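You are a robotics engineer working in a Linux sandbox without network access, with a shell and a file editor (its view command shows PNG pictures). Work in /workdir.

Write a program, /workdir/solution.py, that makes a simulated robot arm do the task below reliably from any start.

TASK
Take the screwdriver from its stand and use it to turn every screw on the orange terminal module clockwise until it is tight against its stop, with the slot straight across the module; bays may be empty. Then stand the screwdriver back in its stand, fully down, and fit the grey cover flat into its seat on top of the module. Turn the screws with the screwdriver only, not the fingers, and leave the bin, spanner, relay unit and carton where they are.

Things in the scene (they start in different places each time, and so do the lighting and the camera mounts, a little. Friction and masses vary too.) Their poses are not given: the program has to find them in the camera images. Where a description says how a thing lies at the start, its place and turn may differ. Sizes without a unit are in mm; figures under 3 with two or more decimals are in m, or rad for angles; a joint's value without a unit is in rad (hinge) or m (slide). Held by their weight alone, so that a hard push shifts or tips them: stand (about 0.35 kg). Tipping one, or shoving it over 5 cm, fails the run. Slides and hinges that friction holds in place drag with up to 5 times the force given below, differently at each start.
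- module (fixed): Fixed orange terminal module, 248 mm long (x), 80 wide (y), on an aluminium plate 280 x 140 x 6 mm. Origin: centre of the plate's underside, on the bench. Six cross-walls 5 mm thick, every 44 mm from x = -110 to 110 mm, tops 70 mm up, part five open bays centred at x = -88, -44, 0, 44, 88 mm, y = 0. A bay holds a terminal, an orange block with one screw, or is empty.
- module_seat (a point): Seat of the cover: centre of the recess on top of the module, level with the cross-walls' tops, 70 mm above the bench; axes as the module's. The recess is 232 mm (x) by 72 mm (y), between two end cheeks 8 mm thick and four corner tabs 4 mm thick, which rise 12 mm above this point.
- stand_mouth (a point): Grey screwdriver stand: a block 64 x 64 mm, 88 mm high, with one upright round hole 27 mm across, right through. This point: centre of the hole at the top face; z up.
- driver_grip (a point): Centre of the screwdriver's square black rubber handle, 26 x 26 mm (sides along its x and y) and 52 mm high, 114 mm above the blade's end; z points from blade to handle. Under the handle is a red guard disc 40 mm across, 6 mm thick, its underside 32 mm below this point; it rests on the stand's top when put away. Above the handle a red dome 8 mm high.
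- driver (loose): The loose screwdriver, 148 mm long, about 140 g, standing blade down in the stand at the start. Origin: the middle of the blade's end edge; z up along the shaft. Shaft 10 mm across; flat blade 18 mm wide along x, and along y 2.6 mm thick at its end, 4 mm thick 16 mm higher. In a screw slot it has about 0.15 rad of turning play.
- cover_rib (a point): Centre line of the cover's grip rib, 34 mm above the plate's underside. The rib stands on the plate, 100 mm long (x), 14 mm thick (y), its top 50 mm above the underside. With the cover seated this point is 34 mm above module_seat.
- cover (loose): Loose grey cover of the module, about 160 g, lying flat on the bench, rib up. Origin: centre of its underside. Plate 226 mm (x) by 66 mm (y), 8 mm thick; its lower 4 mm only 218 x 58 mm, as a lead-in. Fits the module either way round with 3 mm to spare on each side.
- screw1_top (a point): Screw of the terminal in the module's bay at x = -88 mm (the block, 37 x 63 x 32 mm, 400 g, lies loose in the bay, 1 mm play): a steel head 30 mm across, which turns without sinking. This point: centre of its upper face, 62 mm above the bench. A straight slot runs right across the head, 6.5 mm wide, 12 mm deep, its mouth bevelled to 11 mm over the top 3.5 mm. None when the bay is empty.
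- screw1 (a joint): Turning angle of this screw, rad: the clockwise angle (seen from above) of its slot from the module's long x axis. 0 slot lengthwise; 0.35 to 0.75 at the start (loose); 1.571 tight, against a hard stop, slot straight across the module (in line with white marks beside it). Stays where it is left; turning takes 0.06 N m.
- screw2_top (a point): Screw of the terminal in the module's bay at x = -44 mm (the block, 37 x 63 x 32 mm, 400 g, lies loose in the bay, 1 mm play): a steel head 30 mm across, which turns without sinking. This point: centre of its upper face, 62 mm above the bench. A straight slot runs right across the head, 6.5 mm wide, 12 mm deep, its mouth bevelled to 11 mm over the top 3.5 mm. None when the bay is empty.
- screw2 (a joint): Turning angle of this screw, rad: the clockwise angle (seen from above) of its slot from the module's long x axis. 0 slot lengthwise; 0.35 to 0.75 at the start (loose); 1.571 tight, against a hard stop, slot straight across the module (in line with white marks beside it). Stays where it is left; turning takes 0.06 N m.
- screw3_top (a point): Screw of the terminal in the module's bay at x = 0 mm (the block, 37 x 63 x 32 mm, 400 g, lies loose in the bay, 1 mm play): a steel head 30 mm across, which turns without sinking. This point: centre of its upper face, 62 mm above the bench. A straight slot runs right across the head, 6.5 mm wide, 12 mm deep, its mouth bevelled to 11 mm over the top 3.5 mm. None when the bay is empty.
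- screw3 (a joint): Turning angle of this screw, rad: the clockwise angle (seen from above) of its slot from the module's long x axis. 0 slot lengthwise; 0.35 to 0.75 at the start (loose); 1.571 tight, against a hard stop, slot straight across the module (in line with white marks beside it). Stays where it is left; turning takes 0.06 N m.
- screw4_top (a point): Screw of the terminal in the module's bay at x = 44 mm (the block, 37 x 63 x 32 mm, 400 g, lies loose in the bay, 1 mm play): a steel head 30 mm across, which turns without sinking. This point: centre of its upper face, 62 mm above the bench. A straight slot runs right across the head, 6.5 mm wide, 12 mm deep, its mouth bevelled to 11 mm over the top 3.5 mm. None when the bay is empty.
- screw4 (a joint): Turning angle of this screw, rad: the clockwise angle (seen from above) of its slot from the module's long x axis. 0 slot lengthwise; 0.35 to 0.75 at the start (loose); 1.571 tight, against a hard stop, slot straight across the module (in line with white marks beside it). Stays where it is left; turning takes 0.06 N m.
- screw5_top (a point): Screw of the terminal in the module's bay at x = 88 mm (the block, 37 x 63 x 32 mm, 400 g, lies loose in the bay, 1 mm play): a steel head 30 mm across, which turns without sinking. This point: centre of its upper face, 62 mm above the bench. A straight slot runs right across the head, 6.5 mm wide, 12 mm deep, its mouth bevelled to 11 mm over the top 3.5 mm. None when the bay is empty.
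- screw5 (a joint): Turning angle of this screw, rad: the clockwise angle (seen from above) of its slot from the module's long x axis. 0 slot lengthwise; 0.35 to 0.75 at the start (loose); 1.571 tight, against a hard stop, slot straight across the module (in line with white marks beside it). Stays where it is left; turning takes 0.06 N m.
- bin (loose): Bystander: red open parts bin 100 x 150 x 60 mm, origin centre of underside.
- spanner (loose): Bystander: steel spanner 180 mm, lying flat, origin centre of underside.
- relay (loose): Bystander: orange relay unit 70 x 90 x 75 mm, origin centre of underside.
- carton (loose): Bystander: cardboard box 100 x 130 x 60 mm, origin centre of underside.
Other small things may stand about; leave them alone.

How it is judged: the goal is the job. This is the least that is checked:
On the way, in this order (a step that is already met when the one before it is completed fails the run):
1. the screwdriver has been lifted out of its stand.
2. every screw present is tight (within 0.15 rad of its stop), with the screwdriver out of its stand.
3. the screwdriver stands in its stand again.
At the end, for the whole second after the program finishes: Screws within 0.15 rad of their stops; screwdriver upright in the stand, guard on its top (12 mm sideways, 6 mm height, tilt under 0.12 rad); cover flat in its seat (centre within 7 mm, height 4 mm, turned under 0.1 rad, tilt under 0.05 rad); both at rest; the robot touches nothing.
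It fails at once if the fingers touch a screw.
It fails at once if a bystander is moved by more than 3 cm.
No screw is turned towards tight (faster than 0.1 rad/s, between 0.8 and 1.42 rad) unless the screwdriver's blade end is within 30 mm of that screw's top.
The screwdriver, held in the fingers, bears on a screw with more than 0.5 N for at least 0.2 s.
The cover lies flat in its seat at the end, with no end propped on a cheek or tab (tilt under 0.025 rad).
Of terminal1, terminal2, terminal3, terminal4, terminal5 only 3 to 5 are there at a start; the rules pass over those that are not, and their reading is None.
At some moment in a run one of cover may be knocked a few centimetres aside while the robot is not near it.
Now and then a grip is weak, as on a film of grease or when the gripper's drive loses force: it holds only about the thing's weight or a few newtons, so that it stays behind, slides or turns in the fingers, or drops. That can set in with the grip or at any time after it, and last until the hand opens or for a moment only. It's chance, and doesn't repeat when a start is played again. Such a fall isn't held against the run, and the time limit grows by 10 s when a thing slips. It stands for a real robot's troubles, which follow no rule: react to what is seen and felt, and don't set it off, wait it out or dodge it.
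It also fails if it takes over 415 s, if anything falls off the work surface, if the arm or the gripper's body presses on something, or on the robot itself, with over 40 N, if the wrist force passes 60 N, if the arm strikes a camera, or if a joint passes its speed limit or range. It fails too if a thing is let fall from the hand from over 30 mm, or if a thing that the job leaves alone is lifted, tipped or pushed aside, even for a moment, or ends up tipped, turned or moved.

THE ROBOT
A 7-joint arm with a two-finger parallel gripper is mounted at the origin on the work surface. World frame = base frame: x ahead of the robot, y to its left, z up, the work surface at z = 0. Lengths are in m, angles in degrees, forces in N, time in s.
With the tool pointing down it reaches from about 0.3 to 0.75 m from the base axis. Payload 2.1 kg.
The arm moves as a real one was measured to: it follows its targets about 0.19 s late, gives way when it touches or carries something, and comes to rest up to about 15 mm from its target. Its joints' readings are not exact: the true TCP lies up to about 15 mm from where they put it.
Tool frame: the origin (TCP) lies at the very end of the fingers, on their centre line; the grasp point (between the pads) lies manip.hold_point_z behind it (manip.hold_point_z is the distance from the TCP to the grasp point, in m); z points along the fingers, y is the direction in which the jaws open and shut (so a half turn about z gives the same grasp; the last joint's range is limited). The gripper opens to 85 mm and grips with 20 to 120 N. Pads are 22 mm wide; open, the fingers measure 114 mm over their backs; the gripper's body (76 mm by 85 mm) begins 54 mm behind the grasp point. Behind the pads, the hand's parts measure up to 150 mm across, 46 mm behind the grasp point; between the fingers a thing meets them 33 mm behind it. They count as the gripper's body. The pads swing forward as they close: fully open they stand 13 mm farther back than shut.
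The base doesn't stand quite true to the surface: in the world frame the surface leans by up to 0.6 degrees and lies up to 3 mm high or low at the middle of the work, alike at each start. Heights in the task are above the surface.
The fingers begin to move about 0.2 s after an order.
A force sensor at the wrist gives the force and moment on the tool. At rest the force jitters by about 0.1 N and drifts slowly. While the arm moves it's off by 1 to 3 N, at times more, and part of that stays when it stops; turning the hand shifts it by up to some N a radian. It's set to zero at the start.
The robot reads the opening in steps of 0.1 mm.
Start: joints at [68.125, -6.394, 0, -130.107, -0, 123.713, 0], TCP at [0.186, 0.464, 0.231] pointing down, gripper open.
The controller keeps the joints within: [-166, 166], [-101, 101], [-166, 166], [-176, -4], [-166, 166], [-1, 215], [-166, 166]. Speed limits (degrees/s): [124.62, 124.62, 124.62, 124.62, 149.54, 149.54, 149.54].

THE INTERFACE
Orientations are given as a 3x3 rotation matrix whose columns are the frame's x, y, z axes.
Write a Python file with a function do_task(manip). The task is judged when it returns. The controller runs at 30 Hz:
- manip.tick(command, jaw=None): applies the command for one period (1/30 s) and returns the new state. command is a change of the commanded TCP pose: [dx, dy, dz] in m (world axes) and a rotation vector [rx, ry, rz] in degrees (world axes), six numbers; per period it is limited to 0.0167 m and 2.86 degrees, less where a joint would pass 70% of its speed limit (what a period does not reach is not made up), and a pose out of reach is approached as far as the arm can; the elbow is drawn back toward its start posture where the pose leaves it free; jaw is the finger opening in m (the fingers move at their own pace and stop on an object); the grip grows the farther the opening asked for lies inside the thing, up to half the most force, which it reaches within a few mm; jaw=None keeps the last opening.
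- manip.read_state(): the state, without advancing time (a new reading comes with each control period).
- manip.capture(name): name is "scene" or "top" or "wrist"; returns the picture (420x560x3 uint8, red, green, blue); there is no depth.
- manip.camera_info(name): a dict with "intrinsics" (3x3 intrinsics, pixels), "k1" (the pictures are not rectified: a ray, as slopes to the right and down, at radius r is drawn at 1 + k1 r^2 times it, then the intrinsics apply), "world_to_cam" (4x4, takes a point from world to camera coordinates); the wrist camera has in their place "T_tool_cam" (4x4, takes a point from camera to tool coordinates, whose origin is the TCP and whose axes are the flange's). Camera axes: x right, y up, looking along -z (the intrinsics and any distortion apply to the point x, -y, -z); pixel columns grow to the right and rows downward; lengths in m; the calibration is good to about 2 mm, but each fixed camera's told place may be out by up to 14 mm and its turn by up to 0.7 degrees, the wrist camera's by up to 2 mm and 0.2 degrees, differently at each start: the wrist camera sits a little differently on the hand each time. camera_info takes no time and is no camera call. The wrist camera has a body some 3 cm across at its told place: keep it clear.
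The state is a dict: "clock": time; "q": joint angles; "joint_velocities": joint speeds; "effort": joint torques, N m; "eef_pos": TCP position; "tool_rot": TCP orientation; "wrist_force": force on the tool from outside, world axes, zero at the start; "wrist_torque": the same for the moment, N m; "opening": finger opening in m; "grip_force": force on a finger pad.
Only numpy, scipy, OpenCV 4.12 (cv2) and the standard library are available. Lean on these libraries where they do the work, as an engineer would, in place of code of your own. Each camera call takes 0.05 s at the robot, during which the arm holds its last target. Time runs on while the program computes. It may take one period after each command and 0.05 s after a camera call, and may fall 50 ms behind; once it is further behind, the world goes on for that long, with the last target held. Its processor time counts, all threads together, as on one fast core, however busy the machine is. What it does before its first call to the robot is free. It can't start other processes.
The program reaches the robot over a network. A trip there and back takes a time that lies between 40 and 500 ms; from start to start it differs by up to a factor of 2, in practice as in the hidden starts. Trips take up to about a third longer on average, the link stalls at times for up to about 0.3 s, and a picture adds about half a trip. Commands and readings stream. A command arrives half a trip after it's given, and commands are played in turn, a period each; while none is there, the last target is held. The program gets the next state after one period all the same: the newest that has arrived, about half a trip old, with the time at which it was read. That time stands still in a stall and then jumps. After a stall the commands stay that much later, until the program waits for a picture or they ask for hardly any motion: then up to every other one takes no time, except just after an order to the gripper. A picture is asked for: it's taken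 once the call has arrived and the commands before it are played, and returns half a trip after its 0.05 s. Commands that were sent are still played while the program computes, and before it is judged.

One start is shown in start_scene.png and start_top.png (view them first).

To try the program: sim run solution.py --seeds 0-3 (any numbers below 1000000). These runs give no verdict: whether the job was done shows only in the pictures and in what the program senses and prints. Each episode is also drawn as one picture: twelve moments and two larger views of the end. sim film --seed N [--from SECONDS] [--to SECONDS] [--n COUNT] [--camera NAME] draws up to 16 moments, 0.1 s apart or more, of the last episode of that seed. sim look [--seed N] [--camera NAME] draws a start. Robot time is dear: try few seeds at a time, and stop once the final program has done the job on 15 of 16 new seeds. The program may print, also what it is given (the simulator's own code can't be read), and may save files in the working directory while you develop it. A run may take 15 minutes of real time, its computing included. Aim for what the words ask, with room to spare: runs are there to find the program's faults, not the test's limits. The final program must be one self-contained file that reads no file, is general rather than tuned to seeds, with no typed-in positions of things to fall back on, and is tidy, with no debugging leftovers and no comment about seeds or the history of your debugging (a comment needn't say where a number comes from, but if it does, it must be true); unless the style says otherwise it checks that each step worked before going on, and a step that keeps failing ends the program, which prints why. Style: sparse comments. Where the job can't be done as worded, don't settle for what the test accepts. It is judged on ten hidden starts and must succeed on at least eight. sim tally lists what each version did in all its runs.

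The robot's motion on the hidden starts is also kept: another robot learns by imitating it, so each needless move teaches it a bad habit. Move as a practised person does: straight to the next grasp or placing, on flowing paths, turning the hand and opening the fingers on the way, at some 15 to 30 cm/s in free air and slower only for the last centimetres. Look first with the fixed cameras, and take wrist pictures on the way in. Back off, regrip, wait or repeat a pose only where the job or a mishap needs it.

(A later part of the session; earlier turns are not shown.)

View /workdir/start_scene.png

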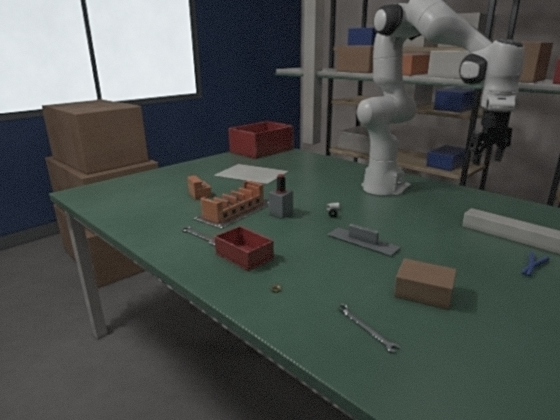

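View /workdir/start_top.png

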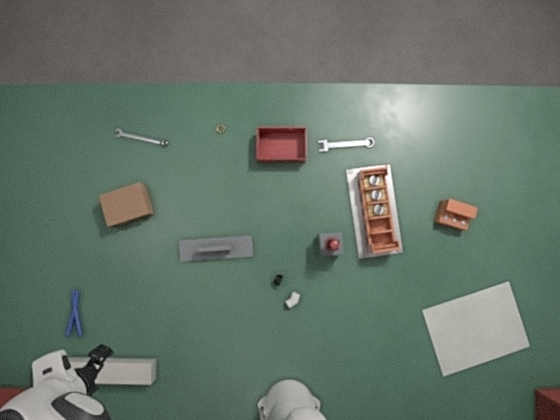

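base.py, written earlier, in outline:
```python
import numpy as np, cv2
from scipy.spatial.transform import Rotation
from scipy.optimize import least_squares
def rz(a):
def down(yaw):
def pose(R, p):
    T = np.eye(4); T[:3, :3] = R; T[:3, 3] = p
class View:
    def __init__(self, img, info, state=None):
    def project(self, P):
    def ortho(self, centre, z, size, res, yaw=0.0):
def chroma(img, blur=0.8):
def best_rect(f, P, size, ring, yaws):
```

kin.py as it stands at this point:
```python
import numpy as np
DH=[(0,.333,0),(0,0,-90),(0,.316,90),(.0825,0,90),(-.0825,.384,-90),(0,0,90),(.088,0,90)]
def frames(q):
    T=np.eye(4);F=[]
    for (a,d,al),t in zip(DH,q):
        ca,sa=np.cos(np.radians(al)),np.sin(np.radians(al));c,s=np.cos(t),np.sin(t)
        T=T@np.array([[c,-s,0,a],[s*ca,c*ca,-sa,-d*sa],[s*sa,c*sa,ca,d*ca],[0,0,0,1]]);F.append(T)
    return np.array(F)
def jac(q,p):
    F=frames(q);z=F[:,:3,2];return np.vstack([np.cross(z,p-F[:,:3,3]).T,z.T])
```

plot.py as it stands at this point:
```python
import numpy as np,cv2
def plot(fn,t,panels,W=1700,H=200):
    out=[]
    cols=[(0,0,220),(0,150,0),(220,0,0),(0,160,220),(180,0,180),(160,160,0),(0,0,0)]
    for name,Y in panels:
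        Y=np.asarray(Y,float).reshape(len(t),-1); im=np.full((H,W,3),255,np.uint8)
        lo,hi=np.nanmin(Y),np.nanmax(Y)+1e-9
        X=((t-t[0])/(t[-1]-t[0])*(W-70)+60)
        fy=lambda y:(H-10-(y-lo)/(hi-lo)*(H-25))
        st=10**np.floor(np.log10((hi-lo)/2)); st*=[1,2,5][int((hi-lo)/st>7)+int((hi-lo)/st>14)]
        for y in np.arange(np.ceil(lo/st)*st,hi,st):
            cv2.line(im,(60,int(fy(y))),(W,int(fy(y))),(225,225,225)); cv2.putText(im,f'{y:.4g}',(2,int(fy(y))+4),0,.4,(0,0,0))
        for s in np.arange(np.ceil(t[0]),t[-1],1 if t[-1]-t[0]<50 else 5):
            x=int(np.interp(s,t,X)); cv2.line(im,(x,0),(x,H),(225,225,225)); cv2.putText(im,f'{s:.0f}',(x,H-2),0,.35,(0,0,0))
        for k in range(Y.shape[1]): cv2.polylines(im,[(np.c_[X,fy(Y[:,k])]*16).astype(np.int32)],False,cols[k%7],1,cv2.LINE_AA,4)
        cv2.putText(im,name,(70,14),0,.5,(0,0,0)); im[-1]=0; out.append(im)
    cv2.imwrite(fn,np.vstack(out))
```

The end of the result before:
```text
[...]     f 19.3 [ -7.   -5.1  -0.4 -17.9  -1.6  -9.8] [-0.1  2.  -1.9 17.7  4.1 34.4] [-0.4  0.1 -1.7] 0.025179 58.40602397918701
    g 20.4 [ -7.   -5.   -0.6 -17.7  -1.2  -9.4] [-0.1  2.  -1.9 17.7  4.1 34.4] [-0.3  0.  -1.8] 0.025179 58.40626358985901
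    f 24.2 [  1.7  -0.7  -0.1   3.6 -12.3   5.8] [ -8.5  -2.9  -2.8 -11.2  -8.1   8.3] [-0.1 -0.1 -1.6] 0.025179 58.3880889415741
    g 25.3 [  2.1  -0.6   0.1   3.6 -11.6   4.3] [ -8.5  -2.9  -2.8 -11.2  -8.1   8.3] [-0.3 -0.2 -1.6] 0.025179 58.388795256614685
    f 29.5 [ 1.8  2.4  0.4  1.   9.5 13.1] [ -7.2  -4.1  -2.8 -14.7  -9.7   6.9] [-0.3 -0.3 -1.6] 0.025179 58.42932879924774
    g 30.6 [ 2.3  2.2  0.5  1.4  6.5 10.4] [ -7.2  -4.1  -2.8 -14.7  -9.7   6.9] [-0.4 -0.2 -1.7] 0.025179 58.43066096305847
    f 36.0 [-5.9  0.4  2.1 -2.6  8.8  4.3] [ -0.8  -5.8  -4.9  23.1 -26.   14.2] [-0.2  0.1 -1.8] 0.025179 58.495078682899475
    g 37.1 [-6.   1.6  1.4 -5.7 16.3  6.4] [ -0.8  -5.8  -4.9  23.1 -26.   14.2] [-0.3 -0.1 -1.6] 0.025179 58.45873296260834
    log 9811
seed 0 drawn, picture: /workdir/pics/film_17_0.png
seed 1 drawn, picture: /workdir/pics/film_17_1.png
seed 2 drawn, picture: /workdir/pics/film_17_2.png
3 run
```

```bash
cd /workdir; cat > v.py <<'E'
import pickle,cv2,numpy as np
R=[pickle.load(open(f'd/r_{t}.pk','rb'))[1] for t in (4764,1509,9811)]
cv2.imwrite('d/m.png',np.vstack([np.hstack([R[0][i][1][...,::-1] for i in r]) for r in ((2,3,4),(5,6,7),(9,11,13))]))
cv2.imwrite('d/m2.png',np.vstack([np.hstack([cv2.resize(p[i][1][160:400,210:390,::-1],None,fx=2.5,fy=2.5,interpolation=cv2.INTER_CUBIC) for i in (5,6,9,15)]) for p in R]))
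E
python3 v.py
```

View /workdir/d/m.png

View /workdir/d/m2.png

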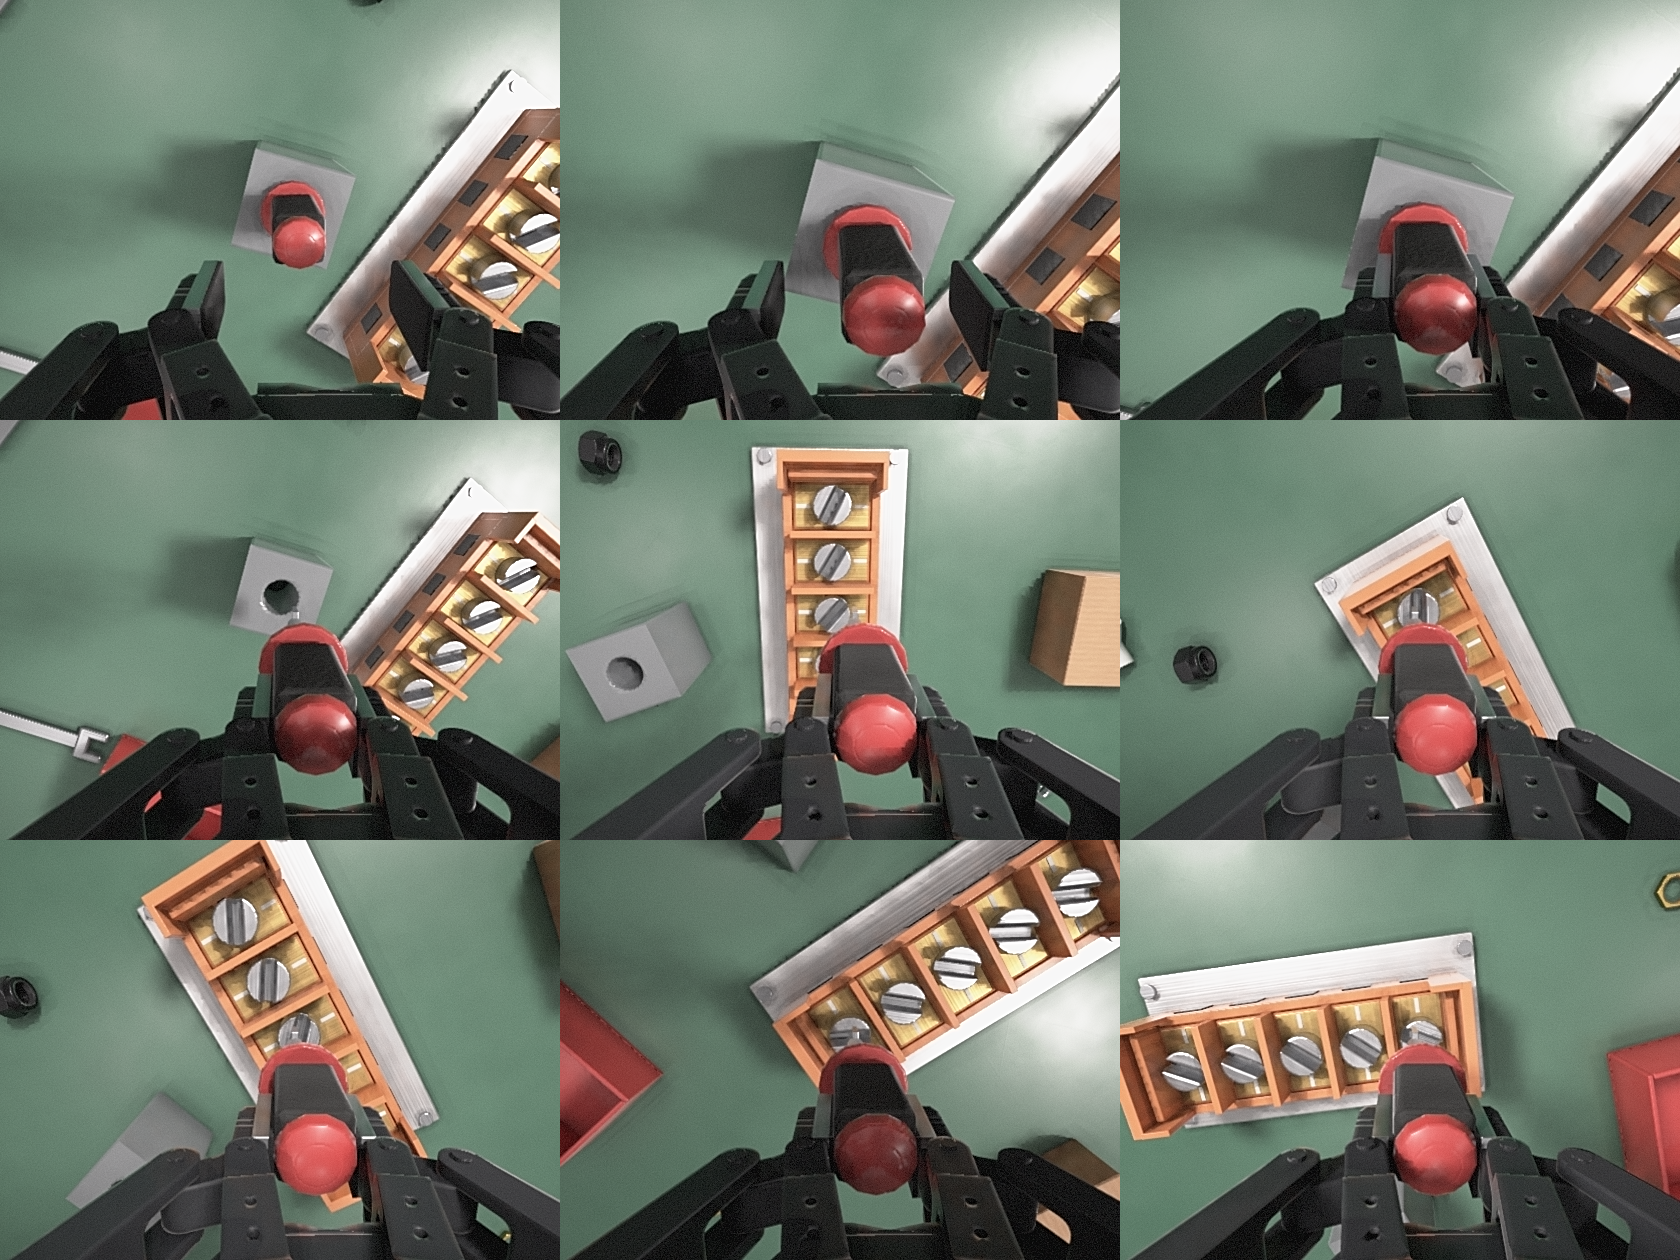

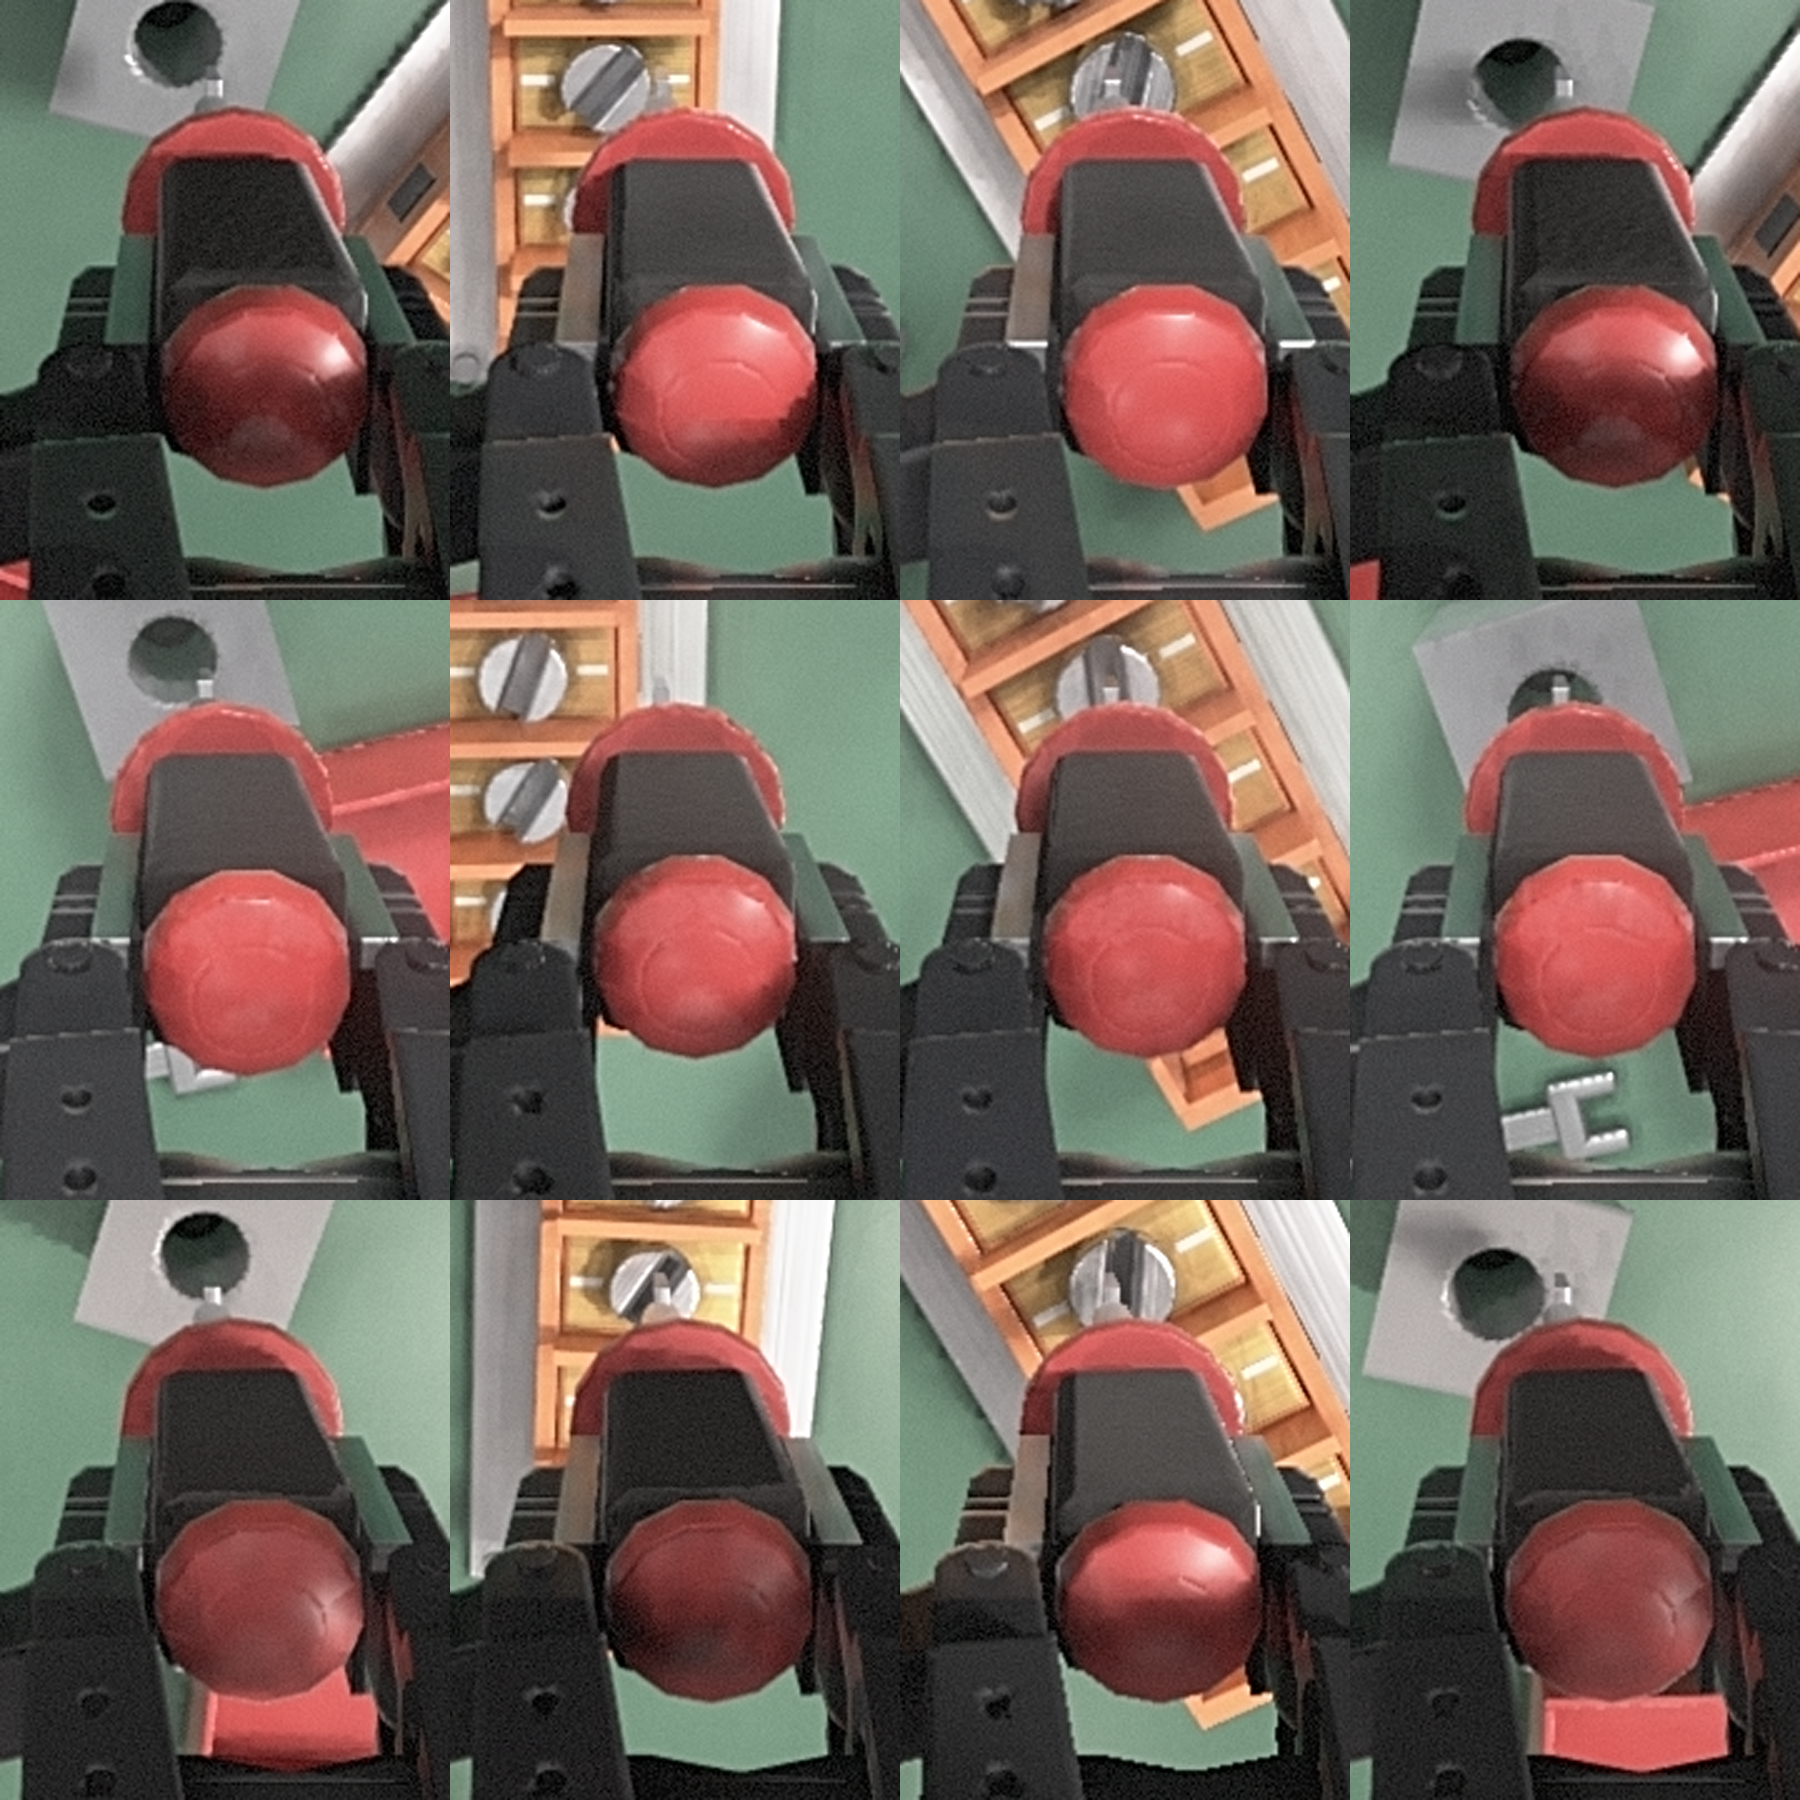

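```bash
cd /workdir; cat > ident.py <<'E'
import pickle,glob,cv2,numpy as np,time
from base import *
from kin import *
from plot import plot
np.set_printoptions(precision=3,suppress=True)
X=pose(np.eye(3),[0,0,.2804]);q0=np.radians([68.125,-6.394,0,-130.107,0,123.713,0])
def load(tag):
    L,pics,s0=pickle.load(open(f'd/r_{tag}.pk','rb'))
    T=frames(q0)[-1]@X;C=[]
    for c,j,s in L:
        T=pose(Rotation.from_rotvec(np.radians(c[3:])).as_matrix()@T[:3,:3],T[:3,3]+c[:3]);C.append(T)
    g=lambda k:np.array([l[2][k] for l in L])
    return np.array(C),g,pics
def simq(C,k,W):
    q=q0.copy();out=[]
    for Tc in C:
        for it in range(2):
            T=frames(q)[-1]@X;J=jac(q,T[:3,3]);Jp=np.linalg.pinv(J)
            q=q+Jp@np.r_[Tc[:3,3]-T[:3,3],Rotation.from_matrix(Tc[:3,:3]@T[:3,:3].T).as_rotvec()]+(it==0)*k*(np.eye(7)-Jp@J)@(W*(q0-q))
        out.append(q)
    return np.array(out)
if __name__=='__main__':
    C,g,pics=load(9811);t=g('clock');Q=np.radians(g('q'));best=None
    lag=.19+.35
    for W in ([0,0,1,0,0,0,0],[0,1,1,1,0,0,0],[0,0,1,0,1,0,0],[0,1,1,1,1,1,0]):
      for k in (0.01,.02,.03,.04,.05):
        Cq=simq(C,k,np.array(W));D=np.array([np.interp(t-lag,t,c) for c in Cq.T]).T;e=np.abs(Q-D)[:,[0,2]].mean();print(W,k,np.degrees(e))
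        if best is None or e<best[0]:best=(e,D)
    D=best[1]
    plot('d/m2.png',t,[('q1,q3',np.degrees(np.c_[Q[:,[0,2]],D[:,[0,2]]]))]+[(f'e{j+1}, qd',np.c_[np.clip(np.degrees(Q[:,j]-D[:,j]),-2,2),np.clip(g('joint_velocities')[:,j]/5,-1,1)]) for j in range(7)],H=170)
E
python3 ident.py
```

View /workdir/d/m2.png

```text
[0, 0, 1, 0, 0, 0, 0] 0.01 4.05076248487683
[0, 0, 1, 0, 0, 0, 0] 0.02 1.1139683756380314
[0, 0, 1, 0, 0, 0, 0] 0.03 1.10112050447965
[0, 0, 1, 0, 0, 0, 0] 0.04 2.0538311702592127
[0, 0, 1, 0, 0, 0, 0] 0.05 2.7034422975758723
[0, 1, 1, 1, 0, 0, 0] 0.01 3.428504729559496
[0, 1, 1, 1, 0, 0, 0] 0.02 0.7085963898531441
[0, 1, 1, 1, 0, 0, 0] 0.03 1.4164144954667555
[0, 1, 1, 1, 0, 0, 0] 0.04 2.314251017597084
[0, 1, 1, 1, 0, 0, 0] 0.05 2.911883743305909
[0, 0, 1, 0, 1, 0, 0] 0.01 3.364542945720736
[0, 0, 1, 0, 1, 0, 0] 0.02 0.6945977958883321
[0, 0, 1, 0, 1, 0, 0] 0.03 1.4588807443033713
[0, 0, 1, 0, 1, 0, 0] 0.04 2.3459874388327697
[0, 0, 1, 0, 1, 0, 0] 0.05 2.9346159161009333
[0, 1, 1, 1, 1, 1, 0] 0.01 2.8874242595946833
[0, 1, 1, 1, 1, 1, 0] 0.02 0.6115580288084159
[0, 1, 1, 1, 1, 1, 0] 0.03 1.7159339720790008
[0, 1, 1, 1, 1, 1, 0] 0.04 2.555638000109346
[0, 1, 1, 1, 1, 1, 0] 0.05 3.1026917293233742
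```

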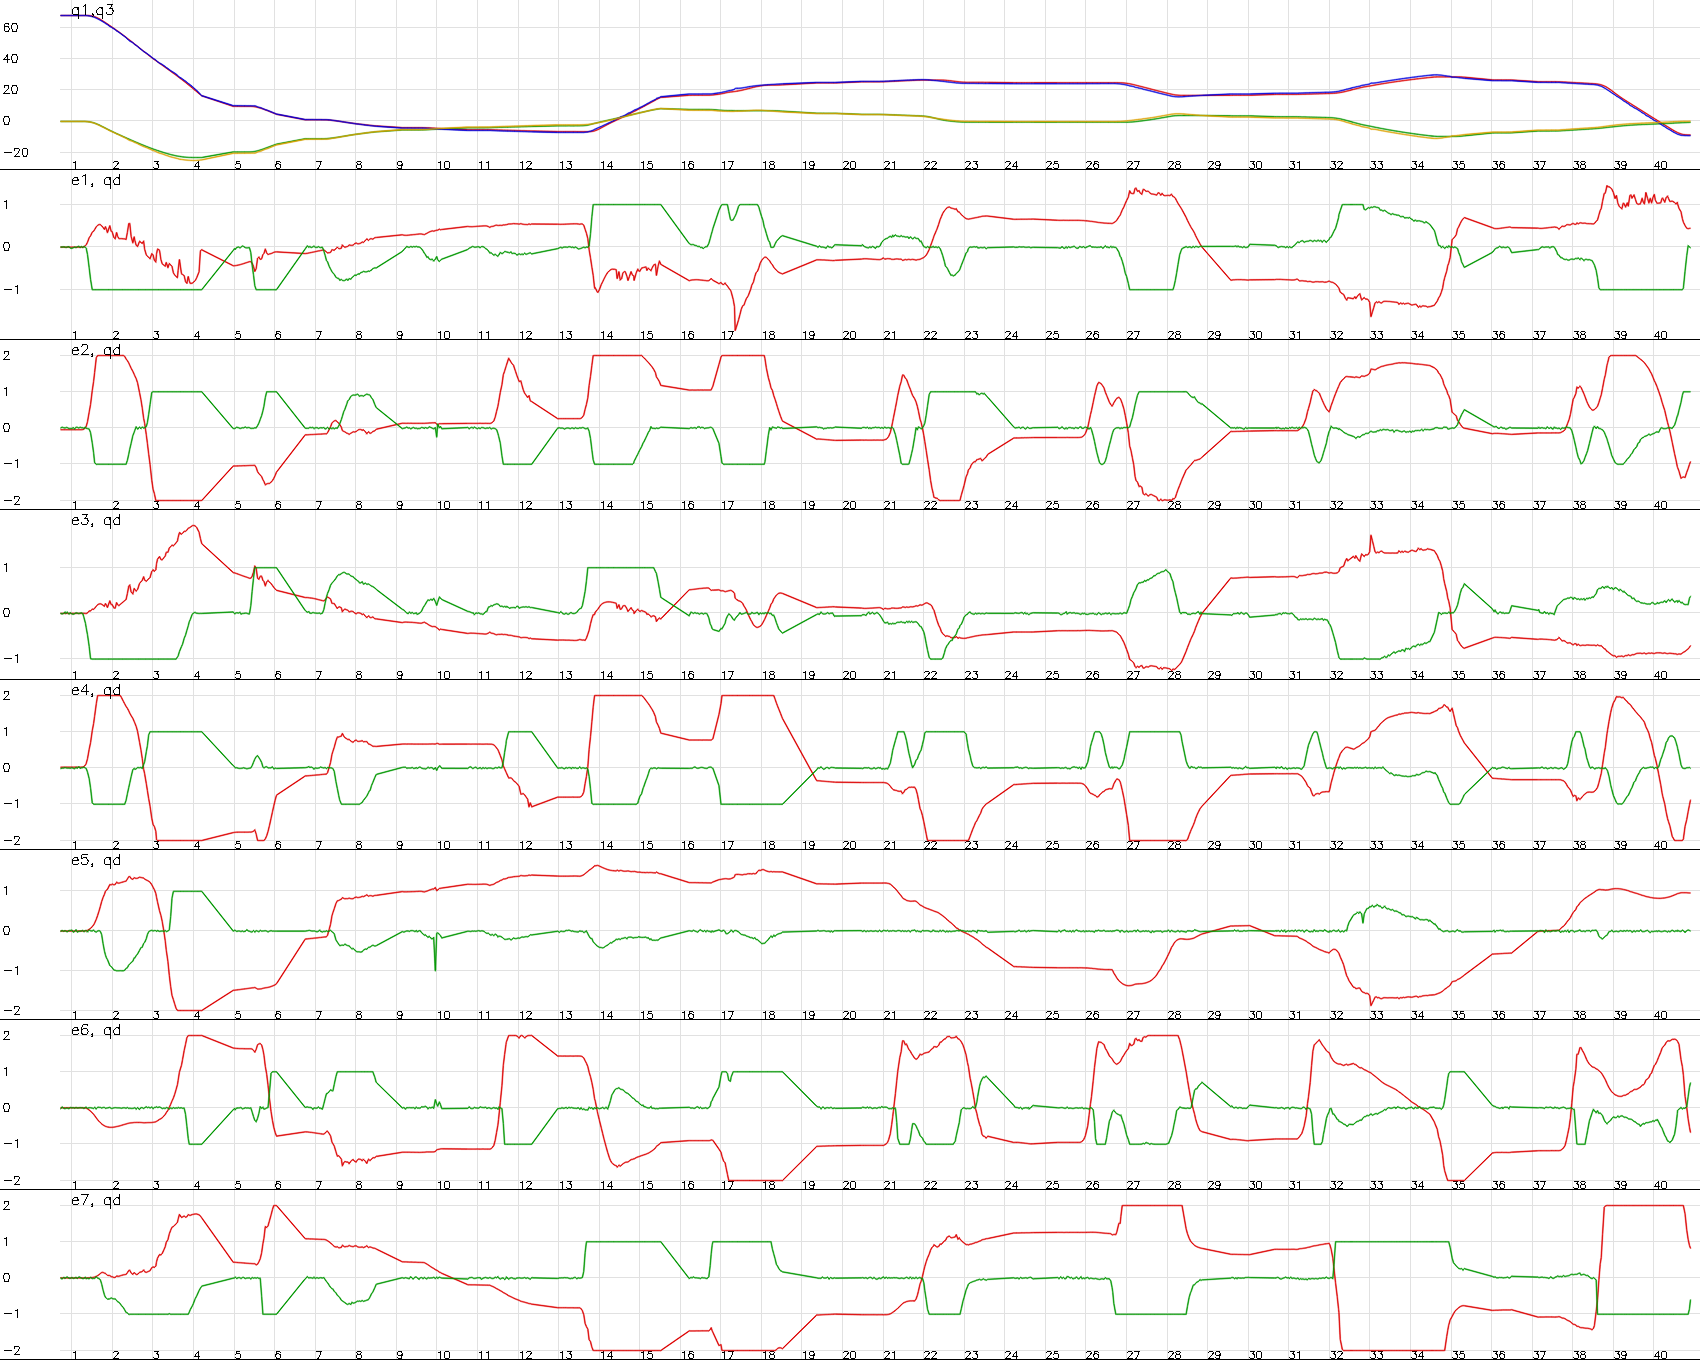

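```bash
cd /workdir; cat > id2.py <<'E'
from ident import *
D=[]
for tag in (4764,1509,9811):
    C,g,pics=load(tag);t=g('clock');Q=np.radians(g('q'));V=np.radians(g('joint_velocities'))
    Cq=simq(C,.018,np.array([0,1,1,1,1,1,0]))
    J=np.array([jac(q,(frames(q)[-1]@[0,0,.107,1])[:3]) for q in Q])
    gap=np.r_[0,np.diff(t)>.12]; ok=np.convolve(gap,np.ones(18))[:len(t)]==0
    D.append((t,Q,V,Cq,J,ok))
Kq=np.array([40,30,50,25,35,25,10.])
def res(p,out=False):
    R=[];A=[]
    for (t,Q,V,Cq,J,ok),tau in zip(D,p[:3]):
        E=np.array([np.interp(np.arange(len(t))-tau*30,np.arange(len(t)),c) for c in Cq.T]).T-Q
        Kx=np.repeat(p[3:5],3);Dx=np.repeat(p[5:7],3)
        w=np.einsum('nij,nj->ni',J,E)*Kx-np.einsum('nij,nj->ni',J,V)*Dx
        tq=E*Kq-V*p[7:14]+np.einsum('nij,ni->nj',J,w)
        r=tq-p[14:21]*np.sign(V)-p[21:28];m=(abs(V)>.015)&ok[:,None]&(abs(V).max(1)<.4)[:,None]
        R.append(r[m]);A.append((t,tq,V,ok))
    return A if out else np.concatenate(R)
p=np.r_[.4,.28,.38,400,15,37,2,4,6,5,5,3,2,1,np.ones(7)*.5,np.zeros(7)]
print(np.median(abs(res(p))))
s=least_squares(lambda x:res(np.r_[x[:3],p[3:7],x[3:]]),np.r_[p[:3],p[7:]],loss='soft_l1',f_scale=.1,x_scale='jac');print(s.x,np.median(abs(s.fun)));p1=np.r_[s.x[:3],p[3:7],s.x[3:]]
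s=least_squares(res,p,loss='soft_l1',f_scale=.1,x_scale='jac');print(s.x,np.median(abs(s.fun)))
t,tq,V,ok=res(p1,True)[2]
plot('d/m2.png',t[ok],[(f'e{j+1}, qd',np.c_[np.clip(tq[ok,j],-2,2),np.clip(V[ok,j]*20,-.5,.5)]) for j in range(7)],H=170)
E
python3 id2.py
```

View /workdir/d/m2.png

```text
0.8382387141732051
[ 0.527  0.387  0.508 -5.16   6.026 -8.187  3.277  5.646  1.73  -0.18
  0.334  0.784 -0.226  0.9    0.971  0.573  0.457  0.41  -1.014 -0.682
  0.649  0.168  0.158 -0.011] 0.2795216221140839
[ 0.562  0.423  0.544 49.009  0.794 -0.863  0.384  1.419  4.589 -0.35
  3.995  4.046  0.794  0.13  -0.077  0.325 -0.321  0.275  0.714  0.528
  0.193  0.627 -0.25  -0.759  0.035  0.121 -0.044  0.012] 0.1479768215576077
```

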